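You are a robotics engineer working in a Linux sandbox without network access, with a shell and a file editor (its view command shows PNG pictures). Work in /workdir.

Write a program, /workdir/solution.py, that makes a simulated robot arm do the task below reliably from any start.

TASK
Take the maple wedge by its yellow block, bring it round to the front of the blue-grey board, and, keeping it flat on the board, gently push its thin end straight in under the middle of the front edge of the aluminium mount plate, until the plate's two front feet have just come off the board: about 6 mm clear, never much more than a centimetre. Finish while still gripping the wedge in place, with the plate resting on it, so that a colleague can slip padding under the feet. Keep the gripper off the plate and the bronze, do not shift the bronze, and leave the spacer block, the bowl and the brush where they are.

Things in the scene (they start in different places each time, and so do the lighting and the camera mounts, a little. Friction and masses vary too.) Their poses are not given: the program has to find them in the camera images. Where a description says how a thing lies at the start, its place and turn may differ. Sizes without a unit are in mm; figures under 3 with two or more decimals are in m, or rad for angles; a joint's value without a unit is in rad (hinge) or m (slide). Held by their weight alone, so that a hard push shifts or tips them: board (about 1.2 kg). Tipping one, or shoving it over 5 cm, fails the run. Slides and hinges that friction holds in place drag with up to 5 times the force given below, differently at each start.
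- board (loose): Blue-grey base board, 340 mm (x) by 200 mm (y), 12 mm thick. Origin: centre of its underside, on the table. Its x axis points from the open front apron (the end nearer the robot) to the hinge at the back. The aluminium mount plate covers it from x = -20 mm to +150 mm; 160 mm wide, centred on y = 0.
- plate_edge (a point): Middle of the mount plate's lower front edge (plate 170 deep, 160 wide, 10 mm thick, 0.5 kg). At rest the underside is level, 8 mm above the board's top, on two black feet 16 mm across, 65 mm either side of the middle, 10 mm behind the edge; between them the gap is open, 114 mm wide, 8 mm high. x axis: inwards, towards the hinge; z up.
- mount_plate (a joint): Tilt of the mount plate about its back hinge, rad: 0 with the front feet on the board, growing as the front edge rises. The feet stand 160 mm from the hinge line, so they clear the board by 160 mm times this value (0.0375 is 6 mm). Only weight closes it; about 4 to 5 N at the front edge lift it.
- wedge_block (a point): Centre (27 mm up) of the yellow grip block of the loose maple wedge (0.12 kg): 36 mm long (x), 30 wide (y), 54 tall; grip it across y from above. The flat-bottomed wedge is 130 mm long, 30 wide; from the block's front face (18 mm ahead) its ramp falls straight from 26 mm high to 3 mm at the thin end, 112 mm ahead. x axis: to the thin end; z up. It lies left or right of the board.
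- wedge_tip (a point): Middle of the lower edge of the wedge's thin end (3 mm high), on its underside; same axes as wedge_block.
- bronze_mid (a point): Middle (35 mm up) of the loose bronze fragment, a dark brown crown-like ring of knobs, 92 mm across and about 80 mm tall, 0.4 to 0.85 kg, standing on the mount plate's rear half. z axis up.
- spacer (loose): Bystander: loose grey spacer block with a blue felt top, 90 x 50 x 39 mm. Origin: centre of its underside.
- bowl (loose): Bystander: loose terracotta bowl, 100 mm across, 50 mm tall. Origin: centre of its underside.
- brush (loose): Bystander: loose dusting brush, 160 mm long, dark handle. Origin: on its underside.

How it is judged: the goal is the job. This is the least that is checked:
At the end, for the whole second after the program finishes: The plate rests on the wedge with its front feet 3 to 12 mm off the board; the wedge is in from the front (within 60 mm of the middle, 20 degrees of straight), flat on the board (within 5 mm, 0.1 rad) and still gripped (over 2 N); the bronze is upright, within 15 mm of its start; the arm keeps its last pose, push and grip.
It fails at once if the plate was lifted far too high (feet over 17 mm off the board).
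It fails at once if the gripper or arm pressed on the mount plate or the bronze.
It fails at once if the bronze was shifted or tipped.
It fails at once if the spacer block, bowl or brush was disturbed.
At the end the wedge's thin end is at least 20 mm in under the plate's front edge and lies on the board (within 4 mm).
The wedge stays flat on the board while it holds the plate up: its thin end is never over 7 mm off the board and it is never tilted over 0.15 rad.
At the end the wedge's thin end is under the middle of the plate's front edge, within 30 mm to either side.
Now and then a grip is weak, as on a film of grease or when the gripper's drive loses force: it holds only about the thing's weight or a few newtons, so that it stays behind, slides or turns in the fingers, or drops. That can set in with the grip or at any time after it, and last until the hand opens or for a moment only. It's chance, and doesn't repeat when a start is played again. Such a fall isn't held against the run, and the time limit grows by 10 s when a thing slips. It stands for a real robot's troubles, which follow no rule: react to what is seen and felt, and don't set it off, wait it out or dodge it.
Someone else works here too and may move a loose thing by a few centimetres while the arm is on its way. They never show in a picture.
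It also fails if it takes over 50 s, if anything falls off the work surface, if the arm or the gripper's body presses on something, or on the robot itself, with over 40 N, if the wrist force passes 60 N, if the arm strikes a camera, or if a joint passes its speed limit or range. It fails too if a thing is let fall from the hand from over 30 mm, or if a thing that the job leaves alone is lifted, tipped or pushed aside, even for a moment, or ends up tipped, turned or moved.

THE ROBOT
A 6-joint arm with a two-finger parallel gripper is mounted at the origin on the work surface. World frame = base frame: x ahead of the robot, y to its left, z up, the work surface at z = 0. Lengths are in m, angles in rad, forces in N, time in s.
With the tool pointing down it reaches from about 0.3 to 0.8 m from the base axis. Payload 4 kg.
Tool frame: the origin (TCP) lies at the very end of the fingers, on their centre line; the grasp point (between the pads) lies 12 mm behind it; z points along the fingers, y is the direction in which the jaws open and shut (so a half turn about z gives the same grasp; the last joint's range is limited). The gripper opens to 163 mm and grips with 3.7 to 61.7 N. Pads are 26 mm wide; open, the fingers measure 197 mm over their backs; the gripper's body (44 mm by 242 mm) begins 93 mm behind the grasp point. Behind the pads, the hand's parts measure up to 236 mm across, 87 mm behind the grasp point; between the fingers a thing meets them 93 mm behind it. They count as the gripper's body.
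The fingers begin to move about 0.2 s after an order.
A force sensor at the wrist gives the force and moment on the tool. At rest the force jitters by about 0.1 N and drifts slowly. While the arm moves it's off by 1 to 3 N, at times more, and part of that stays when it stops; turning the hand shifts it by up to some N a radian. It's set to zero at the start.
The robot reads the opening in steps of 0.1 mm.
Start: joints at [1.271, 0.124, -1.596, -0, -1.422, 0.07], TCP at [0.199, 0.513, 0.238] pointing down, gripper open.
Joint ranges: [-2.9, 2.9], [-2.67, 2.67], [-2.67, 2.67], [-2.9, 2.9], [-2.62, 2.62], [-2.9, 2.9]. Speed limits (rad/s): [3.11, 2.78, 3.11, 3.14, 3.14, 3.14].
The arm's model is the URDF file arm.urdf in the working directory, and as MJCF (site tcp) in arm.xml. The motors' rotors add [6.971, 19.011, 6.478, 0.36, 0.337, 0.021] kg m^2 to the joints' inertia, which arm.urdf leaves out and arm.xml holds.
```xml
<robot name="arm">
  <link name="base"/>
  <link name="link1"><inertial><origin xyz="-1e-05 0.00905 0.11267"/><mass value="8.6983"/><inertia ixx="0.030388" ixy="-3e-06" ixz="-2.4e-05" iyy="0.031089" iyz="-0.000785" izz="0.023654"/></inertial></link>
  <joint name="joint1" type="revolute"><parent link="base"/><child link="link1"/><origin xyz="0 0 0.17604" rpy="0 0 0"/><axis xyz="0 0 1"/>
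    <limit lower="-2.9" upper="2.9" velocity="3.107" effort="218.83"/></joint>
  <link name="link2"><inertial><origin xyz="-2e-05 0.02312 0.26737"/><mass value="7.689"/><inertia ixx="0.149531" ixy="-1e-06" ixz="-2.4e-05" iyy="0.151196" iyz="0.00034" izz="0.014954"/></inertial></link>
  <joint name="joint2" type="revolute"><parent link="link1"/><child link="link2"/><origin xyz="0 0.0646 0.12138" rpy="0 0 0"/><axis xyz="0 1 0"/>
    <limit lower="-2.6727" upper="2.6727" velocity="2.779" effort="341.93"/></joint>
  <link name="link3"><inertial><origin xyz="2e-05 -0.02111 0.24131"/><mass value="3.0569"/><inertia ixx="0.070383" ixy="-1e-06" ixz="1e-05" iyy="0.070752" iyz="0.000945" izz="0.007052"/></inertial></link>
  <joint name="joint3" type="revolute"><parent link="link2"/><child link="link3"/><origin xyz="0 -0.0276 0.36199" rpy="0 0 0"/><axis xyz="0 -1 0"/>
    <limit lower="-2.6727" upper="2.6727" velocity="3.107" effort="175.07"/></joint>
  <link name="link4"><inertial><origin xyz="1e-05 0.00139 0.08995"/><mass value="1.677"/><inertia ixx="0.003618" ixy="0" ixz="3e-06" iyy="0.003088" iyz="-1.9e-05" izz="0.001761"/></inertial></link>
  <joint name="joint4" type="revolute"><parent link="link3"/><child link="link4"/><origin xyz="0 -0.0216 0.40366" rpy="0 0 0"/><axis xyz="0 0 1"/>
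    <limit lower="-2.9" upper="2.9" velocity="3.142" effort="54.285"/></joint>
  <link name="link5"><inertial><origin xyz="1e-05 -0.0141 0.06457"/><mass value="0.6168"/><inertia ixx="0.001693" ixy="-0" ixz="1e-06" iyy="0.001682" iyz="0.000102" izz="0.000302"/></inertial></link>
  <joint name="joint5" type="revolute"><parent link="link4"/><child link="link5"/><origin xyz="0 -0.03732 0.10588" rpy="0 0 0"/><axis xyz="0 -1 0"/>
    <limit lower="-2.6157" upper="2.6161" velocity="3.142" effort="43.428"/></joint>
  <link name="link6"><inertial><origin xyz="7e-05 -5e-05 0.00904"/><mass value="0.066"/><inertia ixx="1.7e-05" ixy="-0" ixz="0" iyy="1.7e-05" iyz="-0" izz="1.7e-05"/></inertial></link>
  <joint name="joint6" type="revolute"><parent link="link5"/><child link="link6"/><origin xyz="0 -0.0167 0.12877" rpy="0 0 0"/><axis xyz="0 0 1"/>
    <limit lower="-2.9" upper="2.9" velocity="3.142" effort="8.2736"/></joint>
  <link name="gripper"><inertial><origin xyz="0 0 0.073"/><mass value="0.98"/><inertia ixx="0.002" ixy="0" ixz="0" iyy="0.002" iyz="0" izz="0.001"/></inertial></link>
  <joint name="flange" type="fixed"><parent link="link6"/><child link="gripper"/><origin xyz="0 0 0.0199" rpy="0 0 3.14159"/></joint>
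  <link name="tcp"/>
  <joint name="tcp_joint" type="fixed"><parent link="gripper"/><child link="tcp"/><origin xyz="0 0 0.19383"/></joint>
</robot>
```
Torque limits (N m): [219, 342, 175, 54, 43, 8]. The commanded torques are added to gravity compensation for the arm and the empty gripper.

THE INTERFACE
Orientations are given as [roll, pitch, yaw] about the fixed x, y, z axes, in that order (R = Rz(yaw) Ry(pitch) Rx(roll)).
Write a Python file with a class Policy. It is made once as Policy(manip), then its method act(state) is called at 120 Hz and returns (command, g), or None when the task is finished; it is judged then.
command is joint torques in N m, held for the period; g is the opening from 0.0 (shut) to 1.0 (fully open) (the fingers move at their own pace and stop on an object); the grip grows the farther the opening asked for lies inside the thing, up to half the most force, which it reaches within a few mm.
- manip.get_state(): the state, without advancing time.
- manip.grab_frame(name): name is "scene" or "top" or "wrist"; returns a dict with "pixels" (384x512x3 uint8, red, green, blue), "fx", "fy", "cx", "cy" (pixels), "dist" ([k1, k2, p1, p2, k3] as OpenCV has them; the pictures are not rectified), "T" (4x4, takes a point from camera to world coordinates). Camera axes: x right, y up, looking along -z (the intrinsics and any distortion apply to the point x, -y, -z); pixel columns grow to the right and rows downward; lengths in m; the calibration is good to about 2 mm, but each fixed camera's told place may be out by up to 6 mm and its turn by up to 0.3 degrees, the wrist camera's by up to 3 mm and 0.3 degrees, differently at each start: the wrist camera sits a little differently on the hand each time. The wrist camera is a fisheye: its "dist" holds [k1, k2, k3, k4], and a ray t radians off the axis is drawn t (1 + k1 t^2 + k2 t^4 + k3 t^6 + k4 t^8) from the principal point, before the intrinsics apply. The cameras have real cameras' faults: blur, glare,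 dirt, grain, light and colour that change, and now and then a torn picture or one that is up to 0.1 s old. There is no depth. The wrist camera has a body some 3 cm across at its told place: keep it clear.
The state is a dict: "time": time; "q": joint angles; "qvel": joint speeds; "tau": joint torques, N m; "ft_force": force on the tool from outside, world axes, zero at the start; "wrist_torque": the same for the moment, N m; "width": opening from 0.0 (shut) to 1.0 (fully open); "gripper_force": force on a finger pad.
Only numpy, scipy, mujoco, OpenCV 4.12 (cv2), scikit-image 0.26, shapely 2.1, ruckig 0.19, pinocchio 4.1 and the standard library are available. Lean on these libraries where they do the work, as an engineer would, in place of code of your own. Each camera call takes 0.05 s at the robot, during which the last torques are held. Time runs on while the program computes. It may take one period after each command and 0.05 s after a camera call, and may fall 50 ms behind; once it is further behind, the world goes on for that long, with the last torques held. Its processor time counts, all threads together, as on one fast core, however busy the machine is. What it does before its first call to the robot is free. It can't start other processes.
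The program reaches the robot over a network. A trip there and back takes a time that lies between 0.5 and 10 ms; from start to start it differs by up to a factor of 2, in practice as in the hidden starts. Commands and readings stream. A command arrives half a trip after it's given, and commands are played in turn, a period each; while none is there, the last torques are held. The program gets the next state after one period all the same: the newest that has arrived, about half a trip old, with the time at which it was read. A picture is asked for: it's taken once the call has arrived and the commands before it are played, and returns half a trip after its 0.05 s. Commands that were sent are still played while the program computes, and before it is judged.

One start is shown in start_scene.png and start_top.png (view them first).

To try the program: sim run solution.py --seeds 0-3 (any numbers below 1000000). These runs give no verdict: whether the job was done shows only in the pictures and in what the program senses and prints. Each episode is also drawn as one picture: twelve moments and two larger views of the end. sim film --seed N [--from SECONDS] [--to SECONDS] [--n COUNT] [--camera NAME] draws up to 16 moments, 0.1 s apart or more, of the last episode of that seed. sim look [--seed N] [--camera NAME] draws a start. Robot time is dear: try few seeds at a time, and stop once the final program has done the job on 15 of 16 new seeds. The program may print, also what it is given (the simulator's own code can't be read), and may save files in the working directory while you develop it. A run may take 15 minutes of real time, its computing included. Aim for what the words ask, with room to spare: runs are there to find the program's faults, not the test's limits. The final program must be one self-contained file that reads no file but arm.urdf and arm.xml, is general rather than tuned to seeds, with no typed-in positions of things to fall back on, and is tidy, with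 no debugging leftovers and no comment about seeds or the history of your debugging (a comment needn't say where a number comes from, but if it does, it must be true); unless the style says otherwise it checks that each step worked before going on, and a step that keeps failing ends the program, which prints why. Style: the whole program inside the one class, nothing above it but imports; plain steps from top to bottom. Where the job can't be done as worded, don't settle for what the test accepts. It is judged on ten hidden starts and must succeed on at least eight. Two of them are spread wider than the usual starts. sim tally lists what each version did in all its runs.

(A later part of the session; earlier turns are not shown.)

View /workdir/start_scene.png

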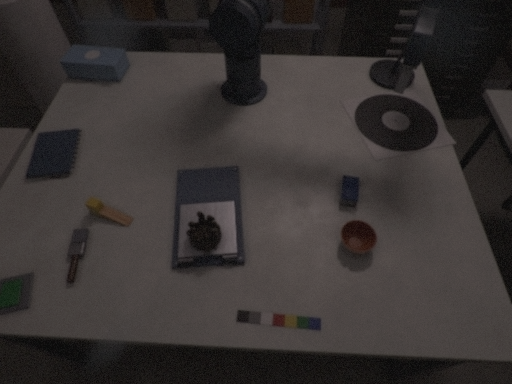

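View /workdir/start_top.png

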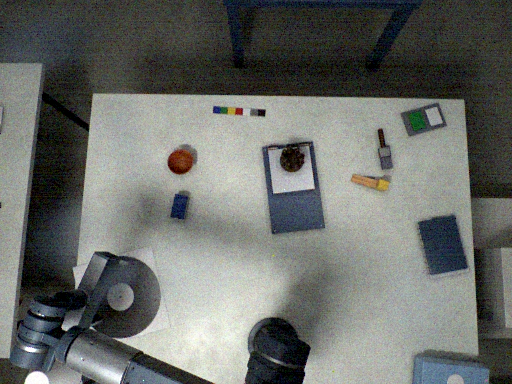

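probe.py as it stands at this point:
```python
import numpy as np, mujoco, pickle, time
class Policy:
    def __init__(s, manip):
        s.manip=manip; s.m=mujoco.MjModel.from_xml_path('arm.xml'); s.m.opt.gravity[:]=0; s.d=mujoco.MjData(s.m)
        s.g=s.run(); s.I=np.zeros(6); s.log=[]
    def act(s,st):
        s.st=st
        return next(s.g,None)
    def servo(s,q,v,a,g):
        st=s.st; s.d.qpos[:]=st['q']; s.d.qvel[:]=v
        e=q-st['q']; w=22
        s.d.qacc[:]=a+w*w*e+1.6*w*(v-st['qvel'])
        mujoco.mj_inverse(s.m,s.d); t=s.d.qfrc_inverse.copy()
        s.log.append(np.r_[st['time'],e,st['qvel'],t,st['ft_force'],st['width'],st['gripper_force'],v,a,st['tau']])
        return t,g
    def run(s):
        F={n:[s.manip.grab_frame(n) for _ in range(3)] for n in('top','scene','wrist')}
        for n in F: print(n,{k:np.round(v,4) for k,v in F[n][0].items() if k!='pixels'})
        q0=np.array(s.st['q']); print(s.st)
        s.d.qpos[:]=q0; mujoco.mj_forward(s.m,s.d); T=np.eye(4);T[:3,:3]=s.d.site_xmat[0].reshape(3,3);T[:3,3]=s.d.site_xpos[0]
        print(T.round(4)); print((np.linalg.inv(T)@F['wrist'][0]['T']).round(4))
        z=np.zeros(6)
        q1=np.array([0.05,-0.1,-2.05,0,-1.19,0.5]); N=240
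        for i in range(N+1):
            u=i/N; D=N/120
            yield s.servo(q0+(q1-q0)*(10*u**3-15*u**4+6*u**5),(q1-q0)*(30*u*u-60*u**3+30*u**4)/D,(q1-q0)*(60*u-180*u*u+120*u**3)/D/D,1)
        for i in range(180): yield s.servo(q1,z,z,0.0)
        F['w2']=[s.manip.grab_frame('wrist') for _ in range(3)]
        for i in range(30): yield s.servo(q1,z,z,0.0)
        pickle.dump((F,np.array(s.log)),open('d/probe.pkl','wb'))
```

```bash
cd /workdir; cat > solution.py <<'E'
import itertools

import cv2
import mujoco
import numpy as np
import ruckig
import shapely
from scipy.optimize import least_squares
from scipy.spatial.transform import Rotation
from skimage.feature import peak_local_max


class Policy:
    """Pushes the wedge under the mount plate until the plate's front feet are 6 mm clear.

    The steps are generators that yield one command per control period. A pose is
    [x, y, z, yaw]. The hand always points down; its frame lies at the TCP, z up, with x
    towards the wrist camera. The wedge's frame lies on its underside, below the block's centre.
    """

    # The things, in their own frames.
    BOARD_TOP = 0.012
    PLATE_EDGE = -0.020
    HINGE = np.array([0.150, 0.0, 0.020])
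    FEET_TO_HINGE = 0.160
    TIP = 0.112
    BOARD = np.array(list(itertools.product((-0.170, 0.170), (-0.100, 0.100), (0.0, 0.012))))
    PLATE = np.array(list(itertools.product((-0.020, 0.150), (-0.080, 0.080), (0.020, 0.030))))
    BRONZE_ROOM = np.array(list(itertools.product((0.030, 0.180), (-0.075, 0.075), (0.0, 0.110))))
    BLOCK = np.array(list(itertools.product((-0.018, 0.018), (-0.015, 0.015), (0.0, 0.054))))
    RAMP = np.array([(x, y, z) for x, z in ((0.018, 0.0), (0.018, 0.026), (0.112, 0.0), (0.112, 0.003))
                     for y in (-0.015, 0.015)])

    # Depths of the thin end under the plate's edge. The ramp rises 23 mm in 94 from 3 mm, the
    # gap is 8 mm high, and the edge rises 170/160 as far as the feet.
    CLEARANCE = 0.006
    START_DEPTH = -0.015
    TOUCH_DEPTH = (0.008 - 0.003) * 94 / 23
    FINAL_DEPTH = TOUCH_DEPTH + CLEARANCE * 170 / 160 * 94 / 23

    # The hand.
    STROKE = 0.163
    OPEN = 0.070 / STROKE
    SHUT = 0.018 / STROKE
    GRIP_HEIGHT = 0.016
    HOVER_HEIGHT = 0.075
    SURVEY_HEIGHT = 0.160
    CARRY_LIFT = 0.060
    WRIST_RANGE = 2.78
    MIN_RADIUS = 0.29

    # The joint servo.
    STIFFNESS = np.array([480.0, 480.0, 480.0, 480.0, 600.0, 900.0])
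    DAMPING = 32.0
    INTEGRAL_RATE = 5.0
    DRY_FRICTION = np.array([8.0, 9.0, 6.5, 1.2, 1.15, 0.23])
    VISCOUS_FRICTION = np.array([7.0, 7.0, 4.0, 0.5, 0.5, 0.15])
    MAX_TORQUE = np.array([120.0, 150.0, 90.0, 25.0, 20.0, 4.0])

    def __init__(self, manip):
        cv2.setNumThreads(1)
        self.model = mujoco.MjModel.from_xml_path("arm.xml")
        self.model.opt.gravity[:] = 0.0
        self.data = mujoco.MjData(self.model)
        self.manip = manip
        self.state = manip.get_state()
        self.joints = np.array(self.state["q"])
        self.target = self.hand_pose()
        self.opening = self.OPEN
        self.integral = np.zeros(6)
        self.force = np.zeros(3)
        self.period = 0.0
        self.mount = None      # the wrist camera in the hand's frame
        self.board = None      # the board's pose
        self.wedge = None      # the wedge's pose where it was last seen or left
        self.held = None       # the wedge's x, y, z, yaw and pitch in the hand, as gripped
        self.next_glance = 0.0
        self.steps = self.job()

    def act(self, state):
        self.period = min(state["time"] - self.state["time"], 0.02)
        self.state = state
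        self.force += 0.4 * (np.asarray(state["ft_force"]) - self.force)
        try:
            return next(self.steps, None)
        except RuntimeError as reason:
            print(f"Stopped: {reason}")
            return None

    # ------------------------------------------------------------------ the job

    def job(self):
        yield from self.wait(0.05)
        self.mount = np.linalg.inv(self.hand_frame()) @ self.manip.grab_frame("wrist")["T"]
        yield from self.find_board()
        yield from self.find_wedge()
        for _ in range(6):
            for step in (self.go_over_wedge, self.grip_wedge, self.bring_to_board, self.push_in):
                trouble = yield from step()
                if trouble:
                    break
            else:
                return
            print(f"Taking the wedge anew: {trouble}")
            yield from self.let_go()
        raise RuntimeError(f"too many tries; in the last one {trouble}")

    def find_board(self):
        """Finds the board roughly in a fixed camera's picture."""
        for camera in ("top", "top", "scene") * 3:
            self.board = self.spot_board(self.table_view(camera))
            yield from self.wait(0.05)
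            if self.board is not None:
                return
        raise RuntimeError("the board is not to be seen")

    def find_wedge(self):
        """Finds the wedge roughly; two pictures from the fixed cameras must agree."""
        seen = []
        for camera in ("top", "top", "scene") * 3:
            wedge = self.spot_wedge(self.table_view(camera))
            yield from self.wait(0.05)
            if wedge is not None:
                if any(np.linalg.norm(wedge[:2] - other[:2]) < 0.03 for other in seen):
                    self.wedge = wedge
                    return
                seen.append(wedge)
        raise RuntimeError("the wedge is not to be seen")

    def go_over_wedge(self):
        """Centres the open hand over the block, looking again after every move."""
        height = self.SURVEY_HEIGHT if self.target[2] > self.SURVEY_HEIGHT else self.HOVER_HEIGHT
        for _ in range(8):
            above = self.grip_pose(height)
            if self.target[2] < above[2] - 0.015:
                yield from self.move_to_height(above[2], 0.25)
            yield from self.move(above, 0.4)
            if (yield from self.measure_wedge()):
                miss = self.grip_pose(self.HOVER_HEIGHT) - self.target
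                if np.linalg.norm(miss[:3]) < 0.015 and abs(miss[3]) < 0.15:
                    return None
                height = self.HOVER_HEIGHT
            elif height == self.HOVER_HEIGHT:
                height = self.SURVEY_HEIGHT
            else:
                yield from self.clear_the_view()
                yield from self.find_wedge()
        raise RuntimeError("the hand could not be centred over the wedge")

    def clear_the_view(self):
        """Swings the arm away from the wedge so that the fixed cameras can see it."""
        bearing = np.arctan2(self.target[1], self.target[0])
        bearing -= np.copysign(0.9, bearing)
        yield from self.move([0.4 * np.cos(bearing), 0.4 * np.sin(bearing), 0.22, bearing], 0.4)

    def grip_wedge(self):
        """Comes down around the block and grips it, with the thin end on the camera's side."""
        yield from self.move(self.grip_pose(self.HOVER_HEIGHT), 0.15)
        if not (yield from self.move(self.grip_pose(self.GRIP_HEIGHT), 0.07, self.force_guard(8.0))):
            return "the fingers met something on the way down"
        if not (yield from self.measure_wedge()):
            return "it is not to be seen between the fingers"
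        miss = self.grip_pose(self.GRIP_HEIGHT) - self.target
        if np.linalg.norm(miss[:3]) > 0.010 or abs(miss[3]) > 0.15:
            return "it has moved"
        yield from self.move(self.target + miss, 0.05)

        self.opening = self.SHUT
        yield from self.wait(1.2, self.grip_is_firm)
        yield from self.wait(0.25)
        if not self.grip_is_firm():
            return "the grip is weak or empty"
        self.held = np.append(self.relative(self.hand_pose(), self.wedge), 0.0)
        if abs(self.held[3]) > np.pi / 2:
            yield from self.turn_wedge()
            return "it pointed at the robot, beyond the wrist's range, and has been turned"
        held = yield from self.measure(self.see_wedge_in_hand)
        if held is None:
            return "it does not lie straight in the fingers"
        self.held = held
        return None

    def turn_wedge(self):
        """Turns a wedge that is gripped back to front until the wrist can take it the right way."""
        turn = np.copysign(0.6, self.target[3] - self.wrist_middle(self.target))
        yield from self.move(self.target + [0, 0, 0.004, 0], 0.05)
        goal = np.append(self.target[:3], self.wrist_middle(self.target) + turn)
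        yield from self.move(goal, 0.06, self.force_guard(6.0))

    def bring_to_board(self):
        """Carries the wedge round to the apron and sets it down in line with the plate."""
        x, y, _, yaw = self.relative(self.board, self.wedge)
        if -0.16 < x < 0.0 and abs(y) < 0.02 and abs(yaw) < 0.2:
            return None
        high = self.GRIP_HEIGHT + self.CARRY_LIFT
        start = self.push_pose(self.START_DEPTH, self.held)
        start[2] = self.BOARD_TOP + self.GRIP_HEIGHT + 0.015
        route = [(np.r_[self.target[:2], high, self.target[3]], 0.1)]
        if abs(y) > 0.18 or abs(yaw) > 0.5:
            beside = self.within_reach(self.compose(self.board, [-0.15, np.copysign(0.23, y), 0, 0]))
            route += [(np.r_[beside[:2], high, self.target[3]], 0.18),
                      (np.r_[beside[:2], high, start[3]], 0.2)]
        for goal, speed in route + [(start, 0.14)]:
            knocked = self.force_guard(7.0)
            arrived = yield from self.move(goal, speed, lambda: knocked() or self.wedge_is_slipping())
            if not arrived:
                return "it slipped or met something on the way"

        yield from self.measure_board()
        held = yield from self.measure(self.see_wedge_in_hand)
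        if self.has_slipped(held):
            return "it slipped on the way"
        start = self.push_pose(self.START_DEPTH, held)
        start[2] = self.BOARD_TOP + self.GRIP_HEIGHT + 0.004
        yield from self.move(start, 0.03, self.force_guard(6.0))
        yield from self.wait(0.25)
        if (yield from self.move_to_height(start[2] - 0.012, 0.005, self.force_guard(2.0))):
            return "it did not come down on the board"
        return None

    def push_in(self):
        """Slides the wedge in by stages, measuring its depth and the plate's rise after each."""
        level = None
        for _ in range(7):
            tilt = yield from self.measure_board()
            held = yield from self.measure(self.see_wedge_in_hand)
            if self.has_slipped(held) or not self.grip_is_firm():
                return "it slipped during the push"
            wedge = self.relative(self.board, self.compose(self.hand_pose(), held[:4]))
            tip = self.compose(wedge, [self.TIP, 0, 0, 0])
            depth = tip[0] - self.PLATE_EDGE
            if level is None:
                level = tilt
            print("DBG", self.state["time"], depth, tip, held, (tilt-level)*160, tilt*160)
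            if abs(depth - self.FINAL_DEPTH) < 0.002:
                return None
            goal = self.push_pose(min(depth + 0.027, self.FINAL_DEPTH), held)
            jammed = self.force_guard(14.0)
            yield from self.move(goal, 0.02, lambda: jammed() or not self.grip_is_firm())
        raise RuntimeError("the wedge does not go in to its depth")

    def let_go(self):
        """Sets the wedge down, if it is still in the hand, and opens the fingers."""
        if self.held is not None:
            self.wedge = self.compose(self.target, self.held[:4])
            self.wedge[2] = self.floor_under(self.wedge)
            yield from self.move_to_height(self.wedge[2] + self.GRIP_HEIGHT, 0.04, self.force_guard(10.0))
        self.held = None
        self.opening = self.OPEN
        yield from self.wait(1.0, lambda: self.state["width"] > 0.95 * self.OPEN)

    # ------------------------------------------------------------------ where the hand goes

    def grip_pose(self, height):
        """The hand's pose over the block; back to front if the wrist can't turn far enough."""
        middle = self.wrist_middle(self.wedge)
        turn = self.wrap(self.wedge[3] - middle)
        already_there = abs(middle + turn - self.target[3]) < 0.5
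        if abs(turn) > self.WRIST_RANGE + (0.05 if already_there else 0.0):
            turn = self.wrap(turn + np.pi)
        return np.r_[self.wedge[:2], self.wedge[2] + height, middle + turn]

    def push_pose(self, depth, held):
        """The hand's pose, at its present height, that puts the thin end at this depth."""
        wedge = self.compose(self.board, [self.PLATE_EDGE + depth - self.TIP, 0, 0, 0])
        pose = self.compose(wedge, self.relative(held[:4], np.zeros(4)))
        pose[2] = self.target[2]
        return pose

    def wrist_middle(self, pose):
        """The hand's yaw at this place with the last joint in the middle of its range."""
        sideways = self.model.body_pos[:, 1].sum()
        return np.arctan2(pose[1], pose[0]) - np.arcsin(sideways / np.hypot(*pose[:2]))

    def within_reach(self, pose):
        return np.r_[pose[:2] * max(1.0, self.MIN_RADIUS / np.hypot(*pose[:2])), pose[2:]]

    def floor_under(self, pose):
        x, y = self.relative(self.board, pose)[:2]
        return self.BOARD_TOP if abs(x) < 0.18 and abs(y) < 0.105 else 0.0

    # ------------------------------------------------------------------ checks

    def grip_is_firm(self):
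        return self.state["gripper_force"] > 12.0 and 0.026 < self.state["width"] * self.STROKE < 0.035

    def force_guard(self, limit):
        """A test that tells whether the wrist force has changed by more than the limit."""
        before = self.force.copy()
        return lambda: np.linalg.norm(self.force - before) > limit

    def has_slipped(self, held, slack=1.0):
        allowed = slack * np.array([0.004, 0.004, 0.005, 0.06, 0.05])
        return held is None or bool(np.any(np.abs(held - self.held) > allowed))

    def wedge_is_slipping(self):
        """Watches the grip under way. A bad picture counts only if a second one bears it out."""
        if not self.grip_is_firm():
            return True
        if self.state["time"] < self.next_glance:
            return False
        self.next_glance = self.state["time"] + 0.3
        return all(self.has_slipped(self.see_wedge_in_hand(), slack=2.0) for _ in range(2))

    # ------------------------------------------------------------------ wrist camera

    def measure(self, see):
        """With the arm at rest, takes pictures until two agree. Gives their mean, or None."""
        yield from self.wait(0.15)
        seen = []
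        for _ in range(5):
            now = see()
            yield from self.wait(0.03)
            if now is not None:
                for other in seen:
                    if np.all(np.abs(now - other)[:3] < 0.003) and abs(now[3] - other[3]) < 0.04:
                        return (now + other) / 2
                seen.append(now)
        return None

    def measure_wedge(self):
        wedge = yield from self.measure(self.see_wedge)
        if wedge is not None:
            self.wedge = wedge
        return wedge is not None

    def measure_board(self):
        """Brings the board's pose up to date and gives the plate's tilt."""
        for _ in range(3):
            seen = yield from self.measure(self.see_board)
            if seen is not None:
                self.board = seen[:4] * [1, 1, 0, 1]
                return seen[4]
        raise RuntimeError("the wrist camera does not find the board and the plate")

    def see_wedge(self):
        """The pose of the wedge lying below the hand, or None."""
        frame = self.manip.grab_frame("wrist")
        hidden = [self.place(part, self.hand_pose()) for part in self.hand_solids()]
        hidden.append(self.place(self.PLATE, self.board))

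        def refine(guess):
            view = self.plan_view(frame, self.compose(guess, [0.045, 0, 0.02, 0]), (0.12, 0.12), 0.001)
            return self.fit_outline(view, self.warmth(view), self.wedge_solids, guess,
                                    [0.02, 0.02, 0.0005, 0.3], hidden)

        pose, share = refine(self.wedge)
        if share < 0.8:
            guess = self.spot_wedge(self.plan_view(frame, np.r_[self.wedge[:2], 0.04], (0.25, 0.25), 0.003))
            if guess is not None:
                guess[3] = self.wedge[3] + self.wrap(guess[3] - self.wedge[3])
                pose, share = max((pose, share), refine(guess), key=lambda fit: fit[1])
        pose[2] = self.floor_under(pose)
        return pose if share > 0.55 else None

    def see_wedge_in_hand(self):
        """The wedge's x, y, z, yaw and pitch in the hand, or None if it is far from its place."""
        frame = dict(self.manip.grab_frame("wrist"), T=self.mount)
        view = self.plan_view(frame, [0.04, 0.0, 0.0], (0.11, 0.05), 0.001)
        hidden = self.hand_solids() + [self.place(self.PLATE, self.relative(self.hand_pose(), self.board))]
        held, share = self.fit_outline(view, self.warmth(view), self.wedge_solids, self.held,
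                                       [0.01, 0.01, 0.001, 0.1, 0.03], hidden)
        return held if share > 0.55 else None

    def see_board(self):
        """The board's pose followed by the plate's tilt, or None."""
        frame = self.manip.grab_frame("wrist")
        hand = [self.place(part, self.hand_pose()) for part in self.hand_solids()]
        centre = np.r_[self.board[:2], self.BOARD_TOP]
        view = self.plan_view(frame, centre, (0.26, 0.22), 0.0012)

        def refine(guess):
            return self.fit_outline(view, self.brightness(view), self.board_solids, np.append(guess, 0.0),
                                    [0.03, 0.03, 0.003, 0.2, 0.05], hand + [self.place(self.BRONZE_ROOM, guess)])

        seen, share = refine(self.board)
        if share < 0.8:
            guess = self.spot_board(self.plan_view(frame, centre, (0.32, 0.3), 0.003))
            if guess is not None:
                seen, share = max((seen, share), refine(guess), key=lambda fit: fit[1])
        return seen if share > 0.5 else None

    # ------------------------------------------------------------------ shapes

    def wedge_solids(self, pose):
        """Convex parts, each with 1 if it stands out above its surroundings and -1 if below."""
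        return [(self.place(self.BLOCK, pose), 1), (self.place(self.RAMP, pose), 1)]

    def board_solids(self, pose_and_tilt):
        pose, tilt = pose_and_tilt[:4], pose_and_tilt[4]
        plate = self.place(self.PLATE - self.HINGE, [*self.HINGE, 0.0, tilt])
        return [(self.place(self.BOARD, pose), -1), (self.place(plate, pose), 1)]

    def hand_solids(self):
        """The gripper's body and fingers in the hand's frame."""
        inner = self.state["width"] * self.STROKE / 2
        finger = np.array([(x, y, z) for z, thickness in ((0.0, 0.018), (0.1, 0.03))
                           for x in (-0.015, 0.015) for y in (inner, inner + thickness)])
        body = np.array(list(itertools.product((-0.1, 0.024), (-0.125, 0.125), (0.097, 0.14))))
        return [body, finger, finger * [1, -1, 1]]

    # ------------------------------------------------------------------ pictures

    def table_view(self, camera):
        """A plan view of the part of the table that lies in front of the robot."""
        return self.plan_view(self.manip.grab_frame(camera), [0.53, 0.0, 0.02], (0.42, 0.72), 0.003)

    @staticmethod
    def plan_view(frame, centre, half_size, step):
        """The picture cast on the level plane through the centre; columns along x, rows along y."""
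        centre, eye = np.asarray(centre[:3], float), frame["T"][:3, 3]
        corner = centre - [*half_size, 0.0]
        to_camera = np.diag([1.0, -1.0, -1.0]) @ frame["T"][:3, :3].T
        rays = to_camera @ np.column_stack([[step, 0, 0], [0, step, 0], corner - eye])
        lens = np.array([[frame["fx"], 0, frame["cx"]], [0, frame["fy"], frame["cy"]], [0, 0, 1]])
        size = tuple(int(2 * half / step) for half in half_size)
        optics = cv2.fisheye if len(frame["dist"]) == 4 else cv2
        maps = optics.initUndistortRectifyMap(lens, np.asarray(frame["dist"], float), np.linalg.inv(rays),
                                              np.eye(3), size, cv2.CV_32FC1)
        pixels = cv2.GaussianBlur(frame["pixels"].astype(np.float32), (0, 0), 0.7)
        image = cv2.remap(pixels, *maps, cv2.INTER_LINEAR, borderMode=cv2.BORDER_REPLICATE)
        return {"image": image, "eye": eye, "corner": corner, "step": step}

    @staticmethod
    def cast(view, points):
        """Where points appear in a plan view, in metres from its corner."""
        eye, corner = view["eye"], view["corner"]
        scale = (eye[2] - corner[2]) / (eye[2] - points[..., 2:])
        return eye[:2] + (points[..., :2] - eye[:2]) * scale - corner[:2]

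    @staticmethod
    def sample(view, channel, places):
        return cv2.remap(channel, (places / view["step"]).astype(np.float32), None, cv2.INTER_LINEAR,
                         borderMode=cv2.BORDER_REPLICATE)

    @staticmethod
    def warmth(view):
        """High on maple and yellow, low on grey and blue, in light and shade alike."""
        red, green, blue = cv2.split(view["image"])
        return (2 * red + green - 3 * blue) / (red + green + blue + 20)

    @staticmethod
    def brightness(view):
        """The red channel, in which the board is darkest, freed of the exposure."""
        red = view["image"][..., 0]
        return np.sqrt(red / np.float32(np.percentile(red[::4, ::4], 85) + 1))

    def spot_board(self, view):
        """Searches a plan view for the edges of the dark board with the light plate on it."""
        light = np.log(view["image"][..., 0] + 8)
        slope = np.dstack([cv2.Sobel(light, cv2.CV_32F, 1, 0), cv2.Sobel(light, cv2.CV_32F, 0, 1)]) / 8
        slope = cv2.GaussianBlur(slope, (0, 0), 1.0)
        slope /= np.linalg.norm(slope, axis=2, keepdims=True) + 0.03
        half = np.array(light.shape[::-1]) * view["step"] / 2
        edges = [(x, side * 0.1, 0.012, 0, side) for x in np.linspace(-0.16, 0.16, 6) for side in (-1, 1)]
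        edges += [(x, side * 0.08, 0.03, 0, -side) for x in (-0.01, 0.03) for side in (-1, 1)]
        edges += [(x, y, z, towards, 0) for y in np.linspace(-0.07, 0.07, 4)
                  for x, z, towards in ((-0.17, 0.012, -1), (-0.02, 0.03, 1), (0.17, 0.012, 1))]
        edges = np.array(edges)

        def score(places, yaw):
            points = self.place(edges[:, :3], [0, 0, 0, yaw]) + places[:, None]
            lighter = self.place(edges[:, [3, 4, 2]], [0, 0, 0, yaw])[:, :2]
            return np.einsum("pek,ek->p", self.sample(view, slope, self.cast(view, points)), lighter) / len(edges)

        middle = np.r_[view["corner"][:2] + half, 0.0, 0.0]
        pose, _ = self.search(score, middle, half - 0.17, 0.012, 0.9, 0.075)
        pose, best = self.search(score, pose, (0.015, 0.015), 0.003, 0.08, 0.02)
        self.dbg=best
        return pose if best > 0.35 else None

    def spot_wedge(self, view):
        """Searches a plan view for a yellow patch with a narrow maple strip leading from it."""
        red, green, blue = cv2.split(view["image"])
        yellow = (3 * green - 2.5 * blue - 0.5 * red) / (red + green + blue + 20)
        yellow = cv2.GaussianBlur(yellow, (0, 0), 3) - cv2.blur(yellow, (35, 35))
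        warm = cv2.GaussianBlur(self.warmth(view), (0, 0), 2)
        spine = np.array([(0.0, 0, 0.04), (0.04, 0, 0.018), (0.06, 0, 0.014), (0.08, 0, 0.01), (0.1, 0, 0.005)])
        probes = np.vstack([spine, spine + [0, 0.04, 0], spine - [0, 0.04, 0], [(-0.05, 0, 0.04), (0.135, 0, 0)]])

        def score(places, yaw):
            points = self.cast(view, self.place(probes, [0, 0, 0, yaw]) + places[:, None])
            values = self.sample(view, warm, points)
            along = values[:, :5] - np.maximum(values[:, 5:10], values[:, 10:15])
            ends = values[:, [0, 4]] - values[:, 15:]
            block = self.sample(view, yellow, points[:, :1])
            evidence = np.hstack([along, ends, block, block, block])
            return np.exp(np.log(np.maximum(evidence, 0.002)).mean(axis=1))

        found = []
        for row, column in peak_local_max(yellow, min_distance=8, threshold_abs=0.04, num_peaks=4):
            guess = np.r_[view["corner"][:2] + np.array([column, row]) * view["step"], 0.0, 0.0]
            guess[2] = self.floor_under(guess)
            if 0.25 < np.hypot(*guess[:2]) < 0.85:
                pose, _ = self.search(score, guess, (0.016, 0.016), 0.008, np.pi, 0.13)
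                found.append(self.search(score, pose, (0.009, 0.009), 0.003, 0.12, 0.03))
        pose, best = max(found, key=lambda hit: hit[1], default=(None, 0.0))
        self.dbg=sorted([round(float(f[1]),2) for f in found])[::-1]
        return pose if best > 0.08 else None

    @staticmethod
    def search(score, middle, half_size, step, half_turn, turn_step):
        """The best pose, and its score, on a grid around a pose."""
        xs, ys = (np.arange(-half, half + step / 2, step) for half in half_size)
        places = np.stack(np.meshgrid(xs, ys, [0.0]), axis=-1).reshape(-1, 3) + middle[:3]
        yaws = middle[3] + np.arange(-half_turn, half_turn + turn_step / 2, turn_step)
        scores = np.array([score(places, yaw) for yaw in yaws])
        turn, place = np.unravel_index(scores.argmax(), scores.shape)
        return np.append(places[place], yaws[turn]), scores.max()

    def fit_outline(self, view, channel, solids, guess, spread, hidden):
        """Fits the outlines of solids(values) to the edges in a channel, ignoring hidden stretches.

        Gives the values and the share of the outline that lies on an edge.
        """
        def corners(values):
            return self.cast(view, np.vstack([points for points, _ in solids(values)]))

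        cover = shapely.union_all([self.silhouette(view, points, 0.003) for points in hidden])
        guess, spread = np.array(guess, float), np.array(spread)
        change = np.zeros(len(guess))
        for reach in (0.014, 0.007, 0.005):
            values = guess + change * spread
            blend, normals = self.outline(view, solids(values), cover)
            if len(blend) < 15:
                return guess, 0.0
            points = blend @ corners(values)
            offsets = np.arange(-reach - 0.001, reach + 0.0011, 0.00025)
            profile = self.sample(view, channel, points[:, None] + normals[:, None] * offsets[:, None])
            fall = profile[:, :-8] - profile[:, 8:]
            edges = points + normals * offsets[4 + fall.argmax(axis=1), None]
            clear = fall.max(axis=1) > 0.025

            def misses(change):
                gaps = ((blend @ corners(guess + change * spread) - edges) * normals).sum(axis=1)
                return np.r_[gaps[clear] / 0.001, change]

            loss = "soft_l1" if reach > 0.01 else "cauchy"
            change = least_squares(misses, change, loss=loss, max_nfev=8, ftol=1e-3).x
        on_edge = np.abs(misses(change)[:-len(change)]) < 0.007 * view["eye"][2] / 0.001
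        return guess + change * spread, on_edge.sum() / len(blend)

    def outline(self, view, solids, cover):
        """Visible outline points, as blends of the solids' corners, and their downhill normals."""
        corners = self.cast(view, np.vstack([points for points, _ in solids]))
        pick = np.eye(len(corners))
        blends, normals = [], []
        for index, (points, sign) in enumerate(solids):
            ring = cv2.convexHull(self.cast(view, points).astype(np.float32), returnPoints=False).ravel()
            ring = ring + index * len(points)
            sides = corners[np.roll(ring, -1)] - corners[ring]
            lengths = np.linalg.norm(sides, axis=1)
            ends = np.cumsum(lengths)
            along = np.arange(0.001, ends[-1], max(0.003, ends[-1] / 150))
            side = np.searchsorted(ends, along)
            left = ((ends[side] - along) / lengths[side])[:, None]
            blend = left * pick[ring[side]] + (1 - left) * pick[np.roll(ring, -1)[side]]
            alike = [self.silhouette(view, other, 0.001) for other, other_sign in solids
                     if other is not points and other_sign == sign]
            shown = ~shapely.contains_xy(shapely.union_all([cover] + alike), blend @ corners)
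            blends.append(blend[shown])
            normals.append((sign * sides[side, ::-1] * [1, -1] / lengths[side, None])[shown])
        return np.vstack(blends), np.vstack(normals)

    def silhouette(self, view, points, margin):
        return shapely.multipoints(self.cast(view, points)).convex_hull.buffer(margin, quad_segs=1)

    # ------------------------------------------------------------------ poses

    @staticmethod
    def wrap(angle):
        return (angle + np.pi) % (2 * np.pi) - np.pi

    @staticmethod
    def place(points, pose):
        """Points given in a pose's frame, in its parent's frame. A fifth value is a pitch."""
        turn = cv2.Rodrigues(np.array([0.0, 0.0, pose[3]]))[0]
        if len(pose) > 4:
            turn = turn @ cv2.Rodrigues(np.array([0.0, pose[4], 0.0]))[0]
        return points @ turn.T + pose[:3]

    def compose(self, frame, pose):
        return np.append(self.place(np.asarray(pose[:3]), frame), frame[3] + pose[3])

    def relative(self, frame, pose):
        return np.append(self.place(pose[:3] - frame[:3], [0, 0, 0, -frame[3]]), self.wrap(pose[3] - frame[3]))

    def hand_frame(self, joints=None):
        self.data.qpos[:] = self.state["q"] if joints is None else joints
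        mujoco.mj_kinematics(self.model, self.data)
        frame = np.eye(4)
        frame[:3, :3] = self.data.site("tcp").xmat.reshape(3, 3) * [1, -1, -1]
        frame[:3, 3] = self.data.site("tcp").xpos
        return frame

    def hand_pose(self):
        frame = self.hand_frame()
        return np.append(frame[:3, 3], np.arctan2(frame[1, 0], frame[0, 0]))

    # ------------------------------------------------------------------ motion

    def wait(self, seconds, until=lambda: False):
        end = self.state["time"] + seconds
        while self.state["time"] < end and not until():
            yield self.servo(np.zeros(4), np.zeros(4))

    def move_to_height(self, height, speed, stop=lambda: False):
        return (yield from self.move(np.r_[self.target[:2], height, self.target[3]], speed, stop))

    def move(self, goal, speed, stop=lambda: False):
        """Moves the hand in a straight line. Brakes and gives False if stop() comes true."""
        start, way = self.target.copy(), np.asarray(goal) - self.target
        turn_rate = min(speed / self.TIP, 1.3 if np.linalg.norm(way[:2]) > 0.15 else 2.0)
        length = max(np.linalg.norm(way[:3]), abs(way[3]) * speed / turn_rate, 1e-6)
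        way = way / length
        planner, plan, path = ruckig.Ruckig(1), ruckig.InputParameter(1), ruckig.Trajectory(1)
        plan.target_position = [length]
        plan.max_velocity, plan.max_acceleration, plan.max_jerk = [speed], [3.5 * speed], [25 * speed]
        planner.calculate(plan, path)
        began, elapsed, arrived = self.state["time"], 0.0, True
        while elapsed < path.duration:
            elapsed = min(self.state["time"] - began, path.duration)
            gone, rate, push = path.at_time(elapsed)
            self.target = start + way * gone[0]
            yield self.servo(way * rate[0], way * push[0])
            if arrived and stop():
                self.state = self.manip.get_state()
                now = path.at_time(min(self.state["time"] - began, path.duration))
                plan.current_position, plan.current_velocity, plan.current_acceleration = now
                plan.control_interface = ruckig.ControlInterface.Velocity
                plan.max_acceleration, plan.max_jerk = [2.0], [60.0]
                planner.calculate(plan, path)
                began, elapsed, arrived = self.state["time"], 0.0, False
            self.state = self.manip.get_state()
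        return arrived

    def servo(self, velocity, acceleration):
        """The command that makes the hand follow the target pose."""
        wanted = self.place(np.eye(3), [0, 0, 0, self.target[3]]).T
        jacobian = np.zeros((6, 6))
        for _ in range(2):
            frame = self.hand_frame(self.joints)
            mujoco.mj_comPos(self.model, self.data)
            mujoco.mj_jacSite(self.model, self.data, jacobian[:3], jacobian[3:], self.model.site("tcp").id)
            turn = Rotation.from_matrix(wanted @ frame[:3, :3].T).as_rotvec()
            inverse = np.linalg.solve(jacobian.T @ jacobian + 1e-5 * np.eye(6), jacobian.T)
            self.joints = self.joints + inverse @ np.r_[self.target[:3] - frame[:3, 3], turn]
        low, high = self.model.jnt_range.T
        self.joints = np.clip(self.joints, low + 0.03, high - 0.03)
        speeds, pushes = (inverse[:, [0, 1, 2, 5]] @ motion for motion in (velocity, acceleration))

        error = self.joints - self.state["q"]
        self.integral = np.clip(self.integral + self.INTEGRAL_RATE * self.period * error, -0.04, 0.04)
        self.data.qpos[:], self.data.qvel[:] = self.state["q"], speeds
        self.data.qacc[:] = (pushes + self.STIFFNESS * (error + self.integral)
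                             + self.DAMPING * (speeds - self.state["qvel"]))
        mujoco.mj_inverse(self.model, self.data)
        friction = self.DRY_FRICTION * np.tanh(speeds / 0.003) + self.VISCOUS_FRICTION * speeds
        return np.clip(self.data.qfrc_inverse + friction, -self.MAX_TORQUE, self.MAX_TORQUE), self.opening
E
cat > off1.py <<'E'
import pickle,cv2,numpy as np,time,sys
from solution import Policy
cv2.setNumThreads(1)
F,L=pickle.load(open('d/probe.pkl','rb'))
p=Policy.__new__(Policy); cam=sys.argv[1]; out=[]
for s in range(1,49):
    f=dict(F[cam][0],pixels=cv2.imread(f'd/{cam}_{s}.png')[...,::-1].copy())
    v=p.plan_view(f,[0.53,0,0.02],(0.42,0.72),0.003)
    t=time.time(); b=p.spot_board(v); sb=p.dbg; t1=time.time(); p.board=b if b is not None else np.zeros(4); w=p.spot_wedge(v); t2=time.time()
    print(s,np.round(p.board,2),round(sb,2),None if w is None else np.round(w,2),p.dbg,round(t1-t,2),round(t2-t1,2))
    im=np.clip(v['image'][...,::-1]*(160/np.median(v['image'])),0,255).astype(np.uint8).copy()
    S=p.board_solids(np.append(p.board,0))+(p.wedge_solids(w) if w is not None else [])
    for P,_ in S: cv2.polylines(im,[cv2.convexHull((p.cast(v,P)/v['step']).round().astype(np.int32))],True,(0,255,0))
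    out.append(cv2.resize(im.transpose(1,0,2)[::-1,::-1][20:240,60:420],(300,183),interpolation=cv2.INTER_AREA))
cv2.imwrite(f'm_{cam}.png',np.vstack([np.hstack(out[k:k+6]) for k in range(0,48,6)]))
E
python off1.py top; python off1.py scene
```

View /workdir/m_top.png

```text
1 [ 0.58 -0.05  0.    0.28] 0.86 [0.49 0.32 0.   0.82] [0.51, 0.03] 0.3 0.02
2 [ 0.57  0.07  0.   -0.27] 0.88 [ 0.39 -0.25  0.    0.86] [0.64, 0.51] 0.29 0.03
3 [ 0.57 -0.    0.    0.02] 0.86 [ 0.59 -0.35  0.   -2.55] [0.5, 0.26] 0.28 0.02
4 [ 0.57 -0.09  0.   -0.28] 0.84 [0.43 0.27 0.   0.92] [0.59, 0.48] 0.25 0.02
5 [ 0.55 -0.01  0.   -0.13] 0.87 [ 0.48 -0.32  0.   -1.48] [0.46, 0.04] 0.26 0.02
6 [ 0.58 -0.01  0.   -0.1 ] 0.89 [ 0.45 -0.34  0.    2.68] [0.49, 0.16] 0.28 0.02
7 [ 0.48 -0.05  0.   -0.21] 0.89 [ 0.55  0.34  0.   -1.87] [0.49, 0.13] 0.21 0.02
8 [0.49 0.04 0.   0.13] 0.88 [ 0.4  -0.36  0.   -1.55] [0.51, 0.02] 0.26 0.02
9 [0.6  0.04 0.   0.19] 0.84 [ 0.32 -0.34  0.    0.04] [0.36, 0.18] 0.2 0.02
10 [ 0.58 -0.11  0.   -0.25] 0.88 [0.43 0.41 0.   0.6 ] [0.49, 0.02] 0.29 0.02
11 [ 0.5  -0.13  0.   -0.28] 0.78 [ 0.57  0.28  0.   -2.68] [0.23, 0.18] 0.3 0.03
12 [ 0.49  0.08  0.   -0.21] 0.87 [0.45 0.36 0.   1.21] [0.57, 0.03] 0.25 0.02
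13 [ 0.58 -0.07  0.   -0.15] 0.89 [0.55 0.18 0.   1.67] [0.37, 0.04] 0.2 0.01
14 [0.58 0.02 0.   0.19] 0.87 [0.57 0.2  0.   1.44] [0.49, 0.06] 0.19 0.01
15 [ 0.55 -0.02  0.   -0.3 ] 0.87 [ 0.49  0.4   0.   -2.2 ] [0.57, 0.14] 0.22 0.02
16 [ 0.47  0.07  0.   -0.08] 0.86 [0.35 0.31 0.   1.51] [0.54, 0.14] 0.19 0.02
17 [ 0.56 -0.03  0.   -0.1 ] 0.89 [0.46 0.37 0.   0.66] [0.46, 0.14] 0.22 0.02
18 [ 0.53  0.06  0.   -0.28] 0.86 [0.58 0.23 0.   2.55] [0.4, 0.11] 0.2 0.02
19 [ 0.5  -0.05  0.   -0.28] 0.87 [0.4  0.22 0.   1.87] [0.53, 0.15] 0.24 0.01
20 [ 0.53  0.01  0.   -0.  ] 0.87 [ 0.43 -0.31  0.   -1.87] [0.41, 0.02] 0.2 0.01
21 [ 0.57 -0.05  0.   -0.23] 0.88 [ 0.53 -0.35  0.    0.53] [0.48, 0.02] 0.29 0.02
22 [ 0.49 -0.01  0.    0.09] 0.86 [ 0.46  0.37  0.   -0.99] [0.41, 0.15] 0.24 0.01
23 [ 0.59 -0.08  0.   -0.26] 0.78 [ 0.43  0.25  0.   -0.25] [0.5, 0.38] 0.2 0.01
24 [ 0.53  0.05  0.   -0.02] 0.89 [ 0.49 -0.35  0.    0.63] [0.57, 0.04] 0.21 0.01
25 [ 0.53 -0.05  0.   -0.06] 0.86 [ 0.44 -0.31  0.    1.54] [0.46, 0.05] 0.24 0.02
26 [ 0.49 -0.01  0.    0.09] 0.89 [ 0.43  0.32  0.   -0.83] [0.57, 0.11] 0.2 0.01
27 [ 0.55 -0.14  0.   -0.13] 0.86 [ 0.38  0.35  0.   -1.19] [0.49, 0.1] 0.27 0.02
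28 [ 0.58 -0.02  0.   -0.3 ] 0.87 [0.4  0.23 0.   0.07] [0.47, 0.04] 0.28 0.02
29 [ 0.46  0.04  0.   -0.13] 0.88 [0.37 0.23 0.   0.5 ] [0.33, 0.03] 0.23 0.02
30 [ 0.56 -0.06  0.    0.07] 0.89 [ 0.44 -0.38  0.   -0.7 ] [0.44, 0.02] 0.18 0.01
31 [ 0.57 -0.06  0.   -0.06] 0.84 [ 0.44  0.22  0.   -0.02] [0.52, 0.14] 0.2 0.02
32 [ 0.54  0.04  0.   -0.1 ] 0.86 [ 0.55 -0.27  0.   -2.75] [0.66, 0.48] 0.25 0.02
33 [ 0.54  0.1   0.   -0.19] 0.87 [0.43 0.28 0.   0.92] [0.59, 0.02] 0.25 0.02
34 [0.54 0.05 0.   0.05] 0.88 [ 0.35 -0.27  0.   -0.54] [0.47, 0.04] 0.24 0.02
35 [0.49 0.01 0.   0.28] 0.88 [ 0.41 -0.36  0.    0.04] [0.55, 0.03] 0.18 0.02
36 [ 0.53  0.03  0.   -0.08] 0.86 [0.4  0.27 0.   1.83] [0.58, 0.42] 0.2 0.01
37 [ 0.57 -0.12  0.    0.13] 0.85 [ 0.4  -0.45  0.    1.9 ] [0.4, 0.17] 0.32 0.02
38 [ 0.52 -0.1   0.    0.05] 0.88 [ 0.48  0.42  0.   -1.71] [0.51, 0.05] 0.3 0.02
39 [ 0.53  0.08  0.   -0.12] 0.83 [ 0.42 -0.27  0.   -0.67] [0.38, 0.03] 0.31 0.02
40 [ 0.56 -0.06  0.   -0.27] 0.88 [ 0.49 -0.31  0.   -1.65] [0.54, 0.13] 0.3 0.03
41 [ 0.59 -0.01  0.    0.19] 0.74 [0.62 0.2  0.   1.99] [0.33, 0.07] 0.31 0.02
42 [ 0.58 -0.03  0.    0.07] 0.84 [ 0.6  -0.23  0.   -2.82] [0.39, 0.02] 0.32 0.02
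43 [ 0.5  -0.07  0.    0.19] 0.9 [ 0.4  -0.42  0.    0.53] [0.56, 0.19] 0.31 0.02
44 [0.5  0.08 0.   0.3 ] 0.87 [ 0.63 -0.32  0.   -2.33] [0.49, 0.34] 0.28 0.02
45 [ 0.57 -0.13  0.    0.19] 0.85 [0.56 0.18 0.   1.51] [0.5, 0.11] 0.31 0.02
46 [ 0.56 -0.05  0.    0.07] 0.9 [ 0.64 -0.34  0.    2.58] [0.49, 0.02] 0.19 0.01
47 [ 0.56 -0.1   0.   -0.23] 0.87 [ 0.53  0.35  0.   -1.02] [0.38, 0.02] 0.2 0.01
48 [ 0.51 -0.05  0.    0.09] 0.87 [ 0.47 -0.31  0.    2.16] [0.43, 0.09] 0.2 0.01
1 [ 0.59 -0.06  0.    0.32] 0.74 [0.49 0.33 0.   0.96] [0.23] 0.26 0.02
2 [ 0.54  0.09  0.   -0.25] 0.76 [ 0.37 -0.24  0.    0.83] [0.31, 0.13] 0.26 0.02
3 [0.54 0.04 0.   0.05] 0.74 [ 0.58 -0.3   0.   -2.52] [0.29, 0.02] 0.27 0.02
4 [ 0.6  -0.09  0.   -0.24] 0.73 [0.43 0.28 0.   0.92] [0.25] 0.28 0.01
5 [ 0.54  0.    0.   -0.13] 0.77 [ 0.46 -0.33  0.   -1.51] [0.22, 0.02] 0.26 0.02
6 [ 0.59 -0.02  0.   -0.04] 0.75 [ 0.48 -0.36  0.    2.74] [0.23] 0.3 0.01
7 [ 0.47 -0.01  0.   -0.13] 0.65 [ 0.51  0.4   0.   -1.83] [0.24, 0.16] 0.29 0.02
8 [0.51 0.04 0.   0.18] 0.76 [ 0.45 -0.36  0.   -1.55] [0.2, 0.01] 0.3 0.02
9 [0.6  0.04 0.   0.17] 0.75 [ 0.31 -0.36  0.    0.08] [0.24] 0.29 0.02
10 [ 0.54 -0.13  0.   -0.21] 0.62 [0.36 0.41 0.   0.7 ] [0.21, 0.02] 0.27 0.02
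11 [ 0.51 -0.11  0.   -0.32] 0.61 [ 0.57  0.3   0.   -2.69] [0.27] 0.27 0.01
12 [ 0.49  0.1   0.   -0.25] 0.74 [0.46 0.38 0.   1.28] [0.27, 0.01] 0.24 0.02
13 [ 0.59 -0.05  0.   -0.13] 0.77 [0.55 0.2  0.   1.74] [0.31, 0.22] 0.27 0.02
14 [0.54 0.02 0.   0.22] 0.78 [0.53 0.21 0.   1.48] [0.28] 0.24 0.02
15 [ 0.54 -0.    0.   -0.24] 0.73 [ 0.45  0.42  0.   -2.26] [0.26, 0.17] 0.28 0.02
16 [ 0.47  0.11  0.   -0.06] 0.71 [0.34 0.36 0.   1.57] [0.22, 0.13] 0.25 0.02
17 [ 0.56 -0.    0.   -0.04] 0.8 [0.43 0.38 0.   0.79] [0.2] 0.28 0.02
18 [ 0.51  0.09  0.   -0.27] 0.63 [0.55 0.27 0.   2.51] [0.18, 0.04] 0.28 0.03
19 [ 0.51 -0.05  0.   -0.26] 0.76 [0.42 0.22 0.   1.93] [0.25] 0.28 0.01
20 [ 0.51 -0.    0.    0.07] 0.65 [ 0.42 -0.34  0.   -1.81] [0.16, 0.02] 0.31 0.02
21 [ 0.58 -0.06  0.   -0.17] 0.7 [ 0.56 -0.38  0.    0.63] [0.19] 0.24 0.02
22 [0.49 0.04 0.   0.07] 0.73 [ 0.46  0.42  0.   -0.99] [0.26, 0.17] 0.26 0.02
23 [ 0.6  -0.06  0.   -0.28] 0.77 [ 0.44  0.28  0.   -0.25] [0.27] 0.26 0.02
24 [ 0.53  0.09  0.   -0.  ] 0.78 [ 0.49 -0.34  0.    0.63] [0.3] 0.26 0.01
25 [ 0.51 -0.03  0.   -0.13] 0.69 [ 0.4  -0.29  0.    1.44] [0.25, 0.16] 0.28 0.02
26 [0.49 0.02 0.   0.15] 0.77 [ 0.4   0.37  0.   -0.77] [0.27, 0.15] 0.28 0.02
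27 [ 0.55 -0.1   0.   -0.15] 0.75 [ 0.38  0.4   0.   -1.19] [0.29, 0.06] 0.25 0.02
28 [ 0.62 -0.01  0.   -0.28] 0.74 [0.43 0.25 0.   0.08] [0.26] 0.25 0.01
29 [ 0.47  0.1   0.   -0.15] 0.73 [0.38 0.29 0.   0.53] [0.24, 0.15] 0.18 0.01
30 [ 0.59 -0.06  0.    0.07] 0.78 [ 0.48 -0.38  0.   -0.73] [0.26, 0.18] 0.25 0.02
31 [ 0.6  -0.06  0.    0.02] 0.62 [0.44 0.21 0.   0.08] [0.27, 0.17] 0.26 0.02
32 [ 0.5   0.05  0.   -0.08] 0.78 [ 0.52 -0.26  0.   -2.75] [0.34, 0.09] 0.27 0.02
33 [ 0.51  0.13  0.   -0.15] 0.77 [0.4  0.31 0.   1.05] [0.2, 0.02] 0.26 0.02
34 [0.51 0.05 0.   0.09] 0.72 [ 0.33 -0.3   0.   -0.38] [0.26, 0.17] 0.25 0.02
35 [0.49 0.02 0.   0.3 ] 0.7 [ 0.42 -0.35  0.    0.08] [0.25] 0.24 0.01
36 [ 0.55  0.01  0.   -0.06] 0.76 [0.43 0.25 0.   1.93] [0.3] 0.2 0.01
37 [ 0.6  -0.1   0.    0.13] 0.76 [ 0.43 -0.42  0.    1.8 ] [0.2] 0.2 0.01
38 [ 0.52 -0.07  0.    0.09] 0.75 [ 0.45  0.47  0.   -1.7 ] [0.24] 0.23 0.02
39 [ 0.55  0.07  0.   -0.06] 0.77 [ 0.45 -0.29  0.   -0.61] [0.23, 0.02] 0.23 0.02
40 [ 0.55 -0.03  0.   -0.3 ] 0.74 [ 0.47 -0.29  0.   -1.64] [0.24, 0.08] 0.2 0.02
41 [ 0.58 -0.01  0.    0.2 ] 0.78 [0.6  0.21 0.   2.03] [0.3, 0.02] 0.22 0.02
42 [ 0.54 -0.03  0.    0.11] 0.69 [ 0.58 -0.24  0.   -2.78] [0.27] 0.28 0.02
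43 [ 0.52 -0.06  0.    0.24] 0.78 [ 0.43 -0.41  0.    0.63] [0.26] 0.22 0.01
44 [0.53 0.1  0.   0.26] 0.67 [ 0.65 -0.3   0.   -2.36] [0.28] 0.27 0.02
45 [ 0.57 -0.1   0.    0.17] 0.77 [0.57 0.22 0.   1.61] [0.22, 0.05] 0.23 0.02
46 [ 0.52 -0.02  0.   -0.  ] 0.73 [ 0.58 -0.34  0.    2.51] [0.21, 0.15] 0.27 0.02
47 [ 0.56 -0.09  0.   -0.23] 0.73 [ 0.53  0.37  0.   -1.03] [0.27, 0.17] 0.27 0.02
48 [ 0.5  -0.    0.    0.07] 0.74 [ 0.48 -0.25  0.    2.25] [0.21, 0.02] 0.26 0.02
```

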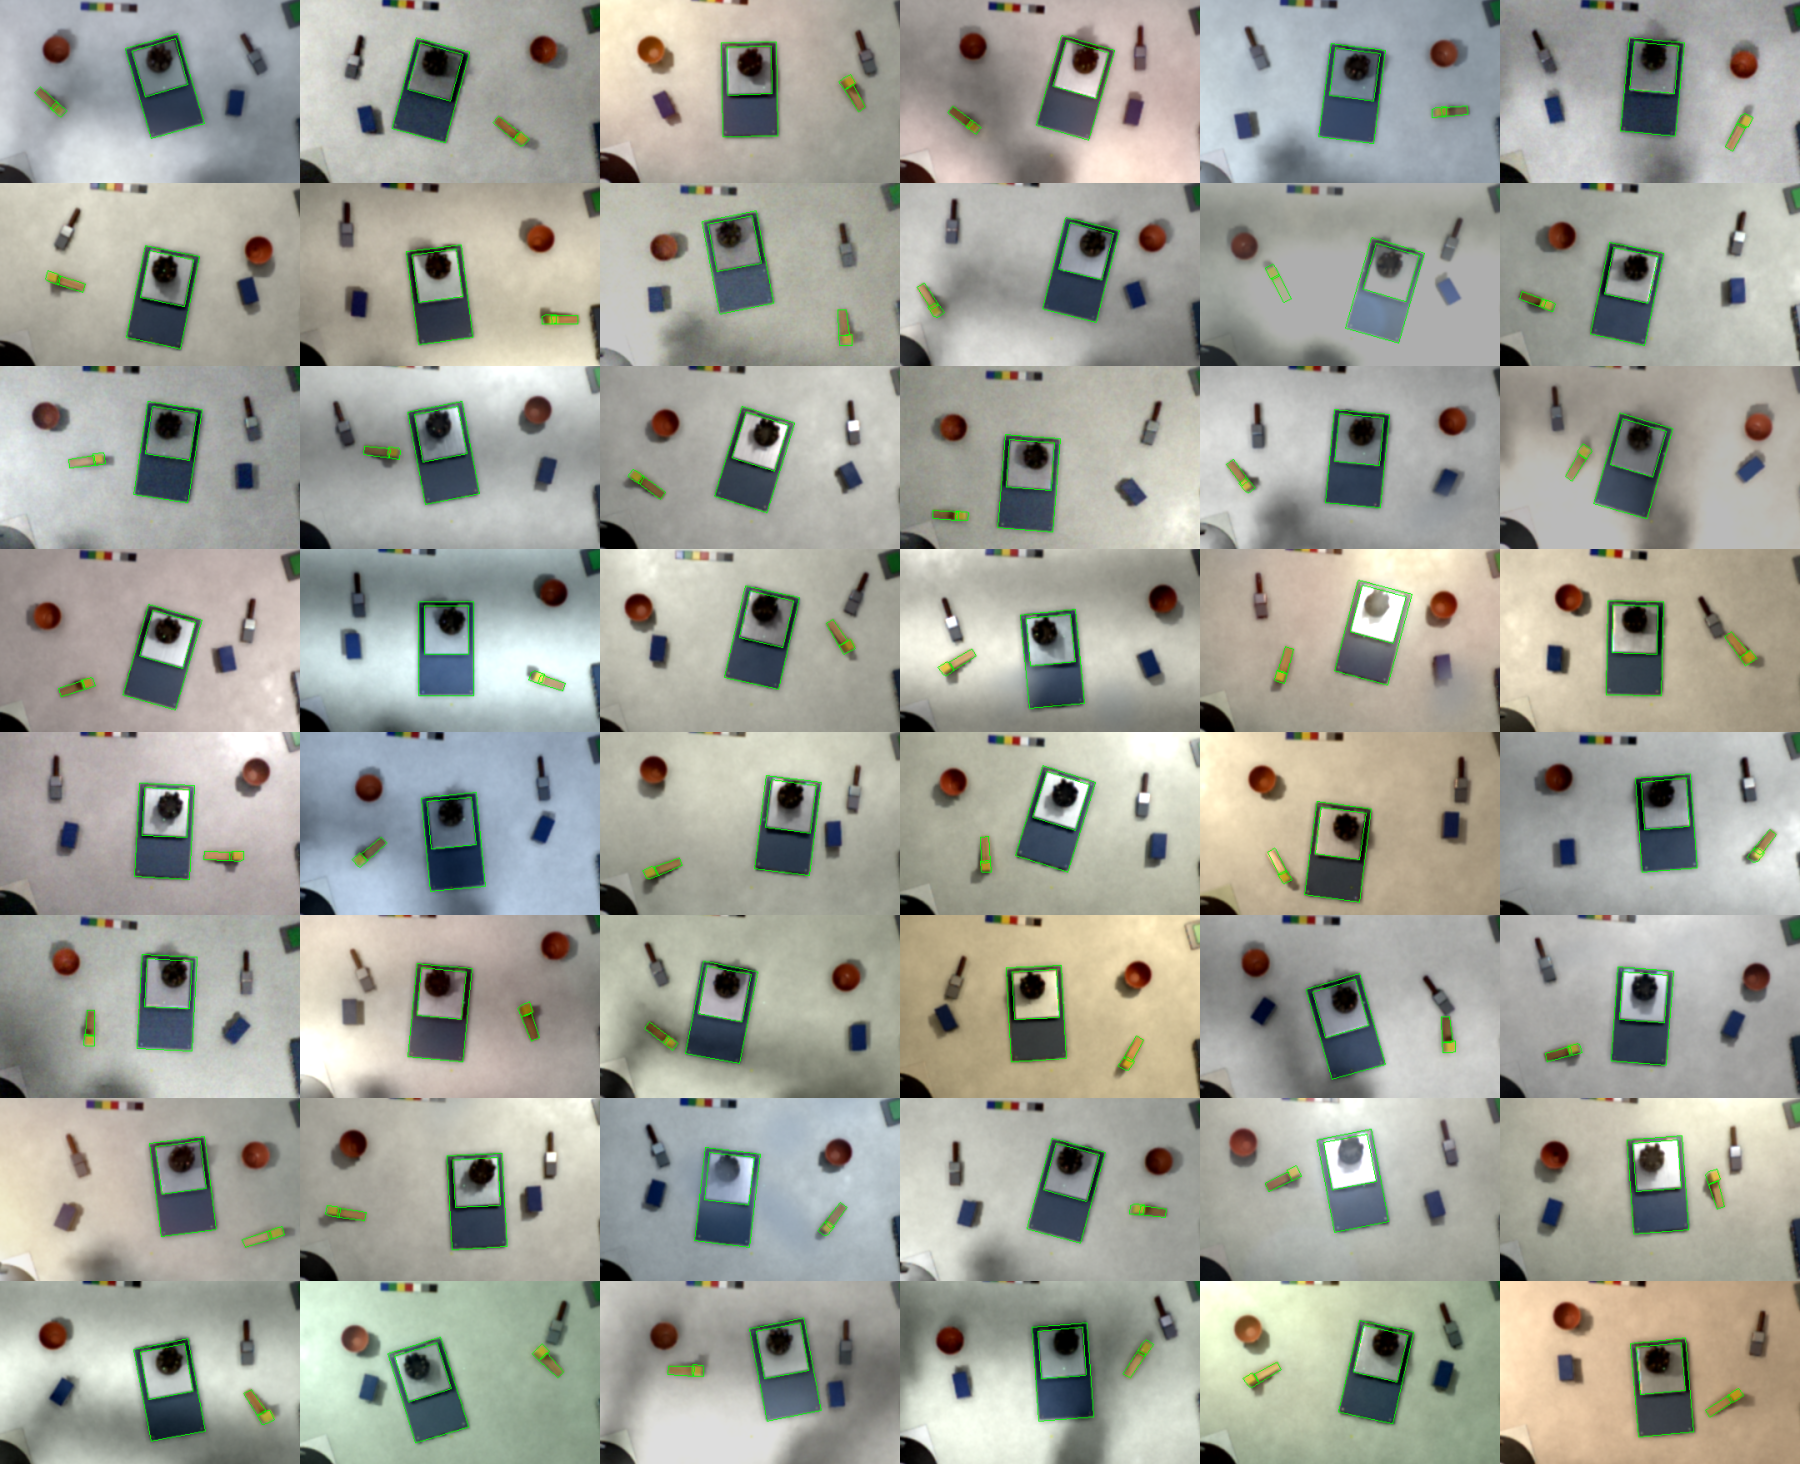

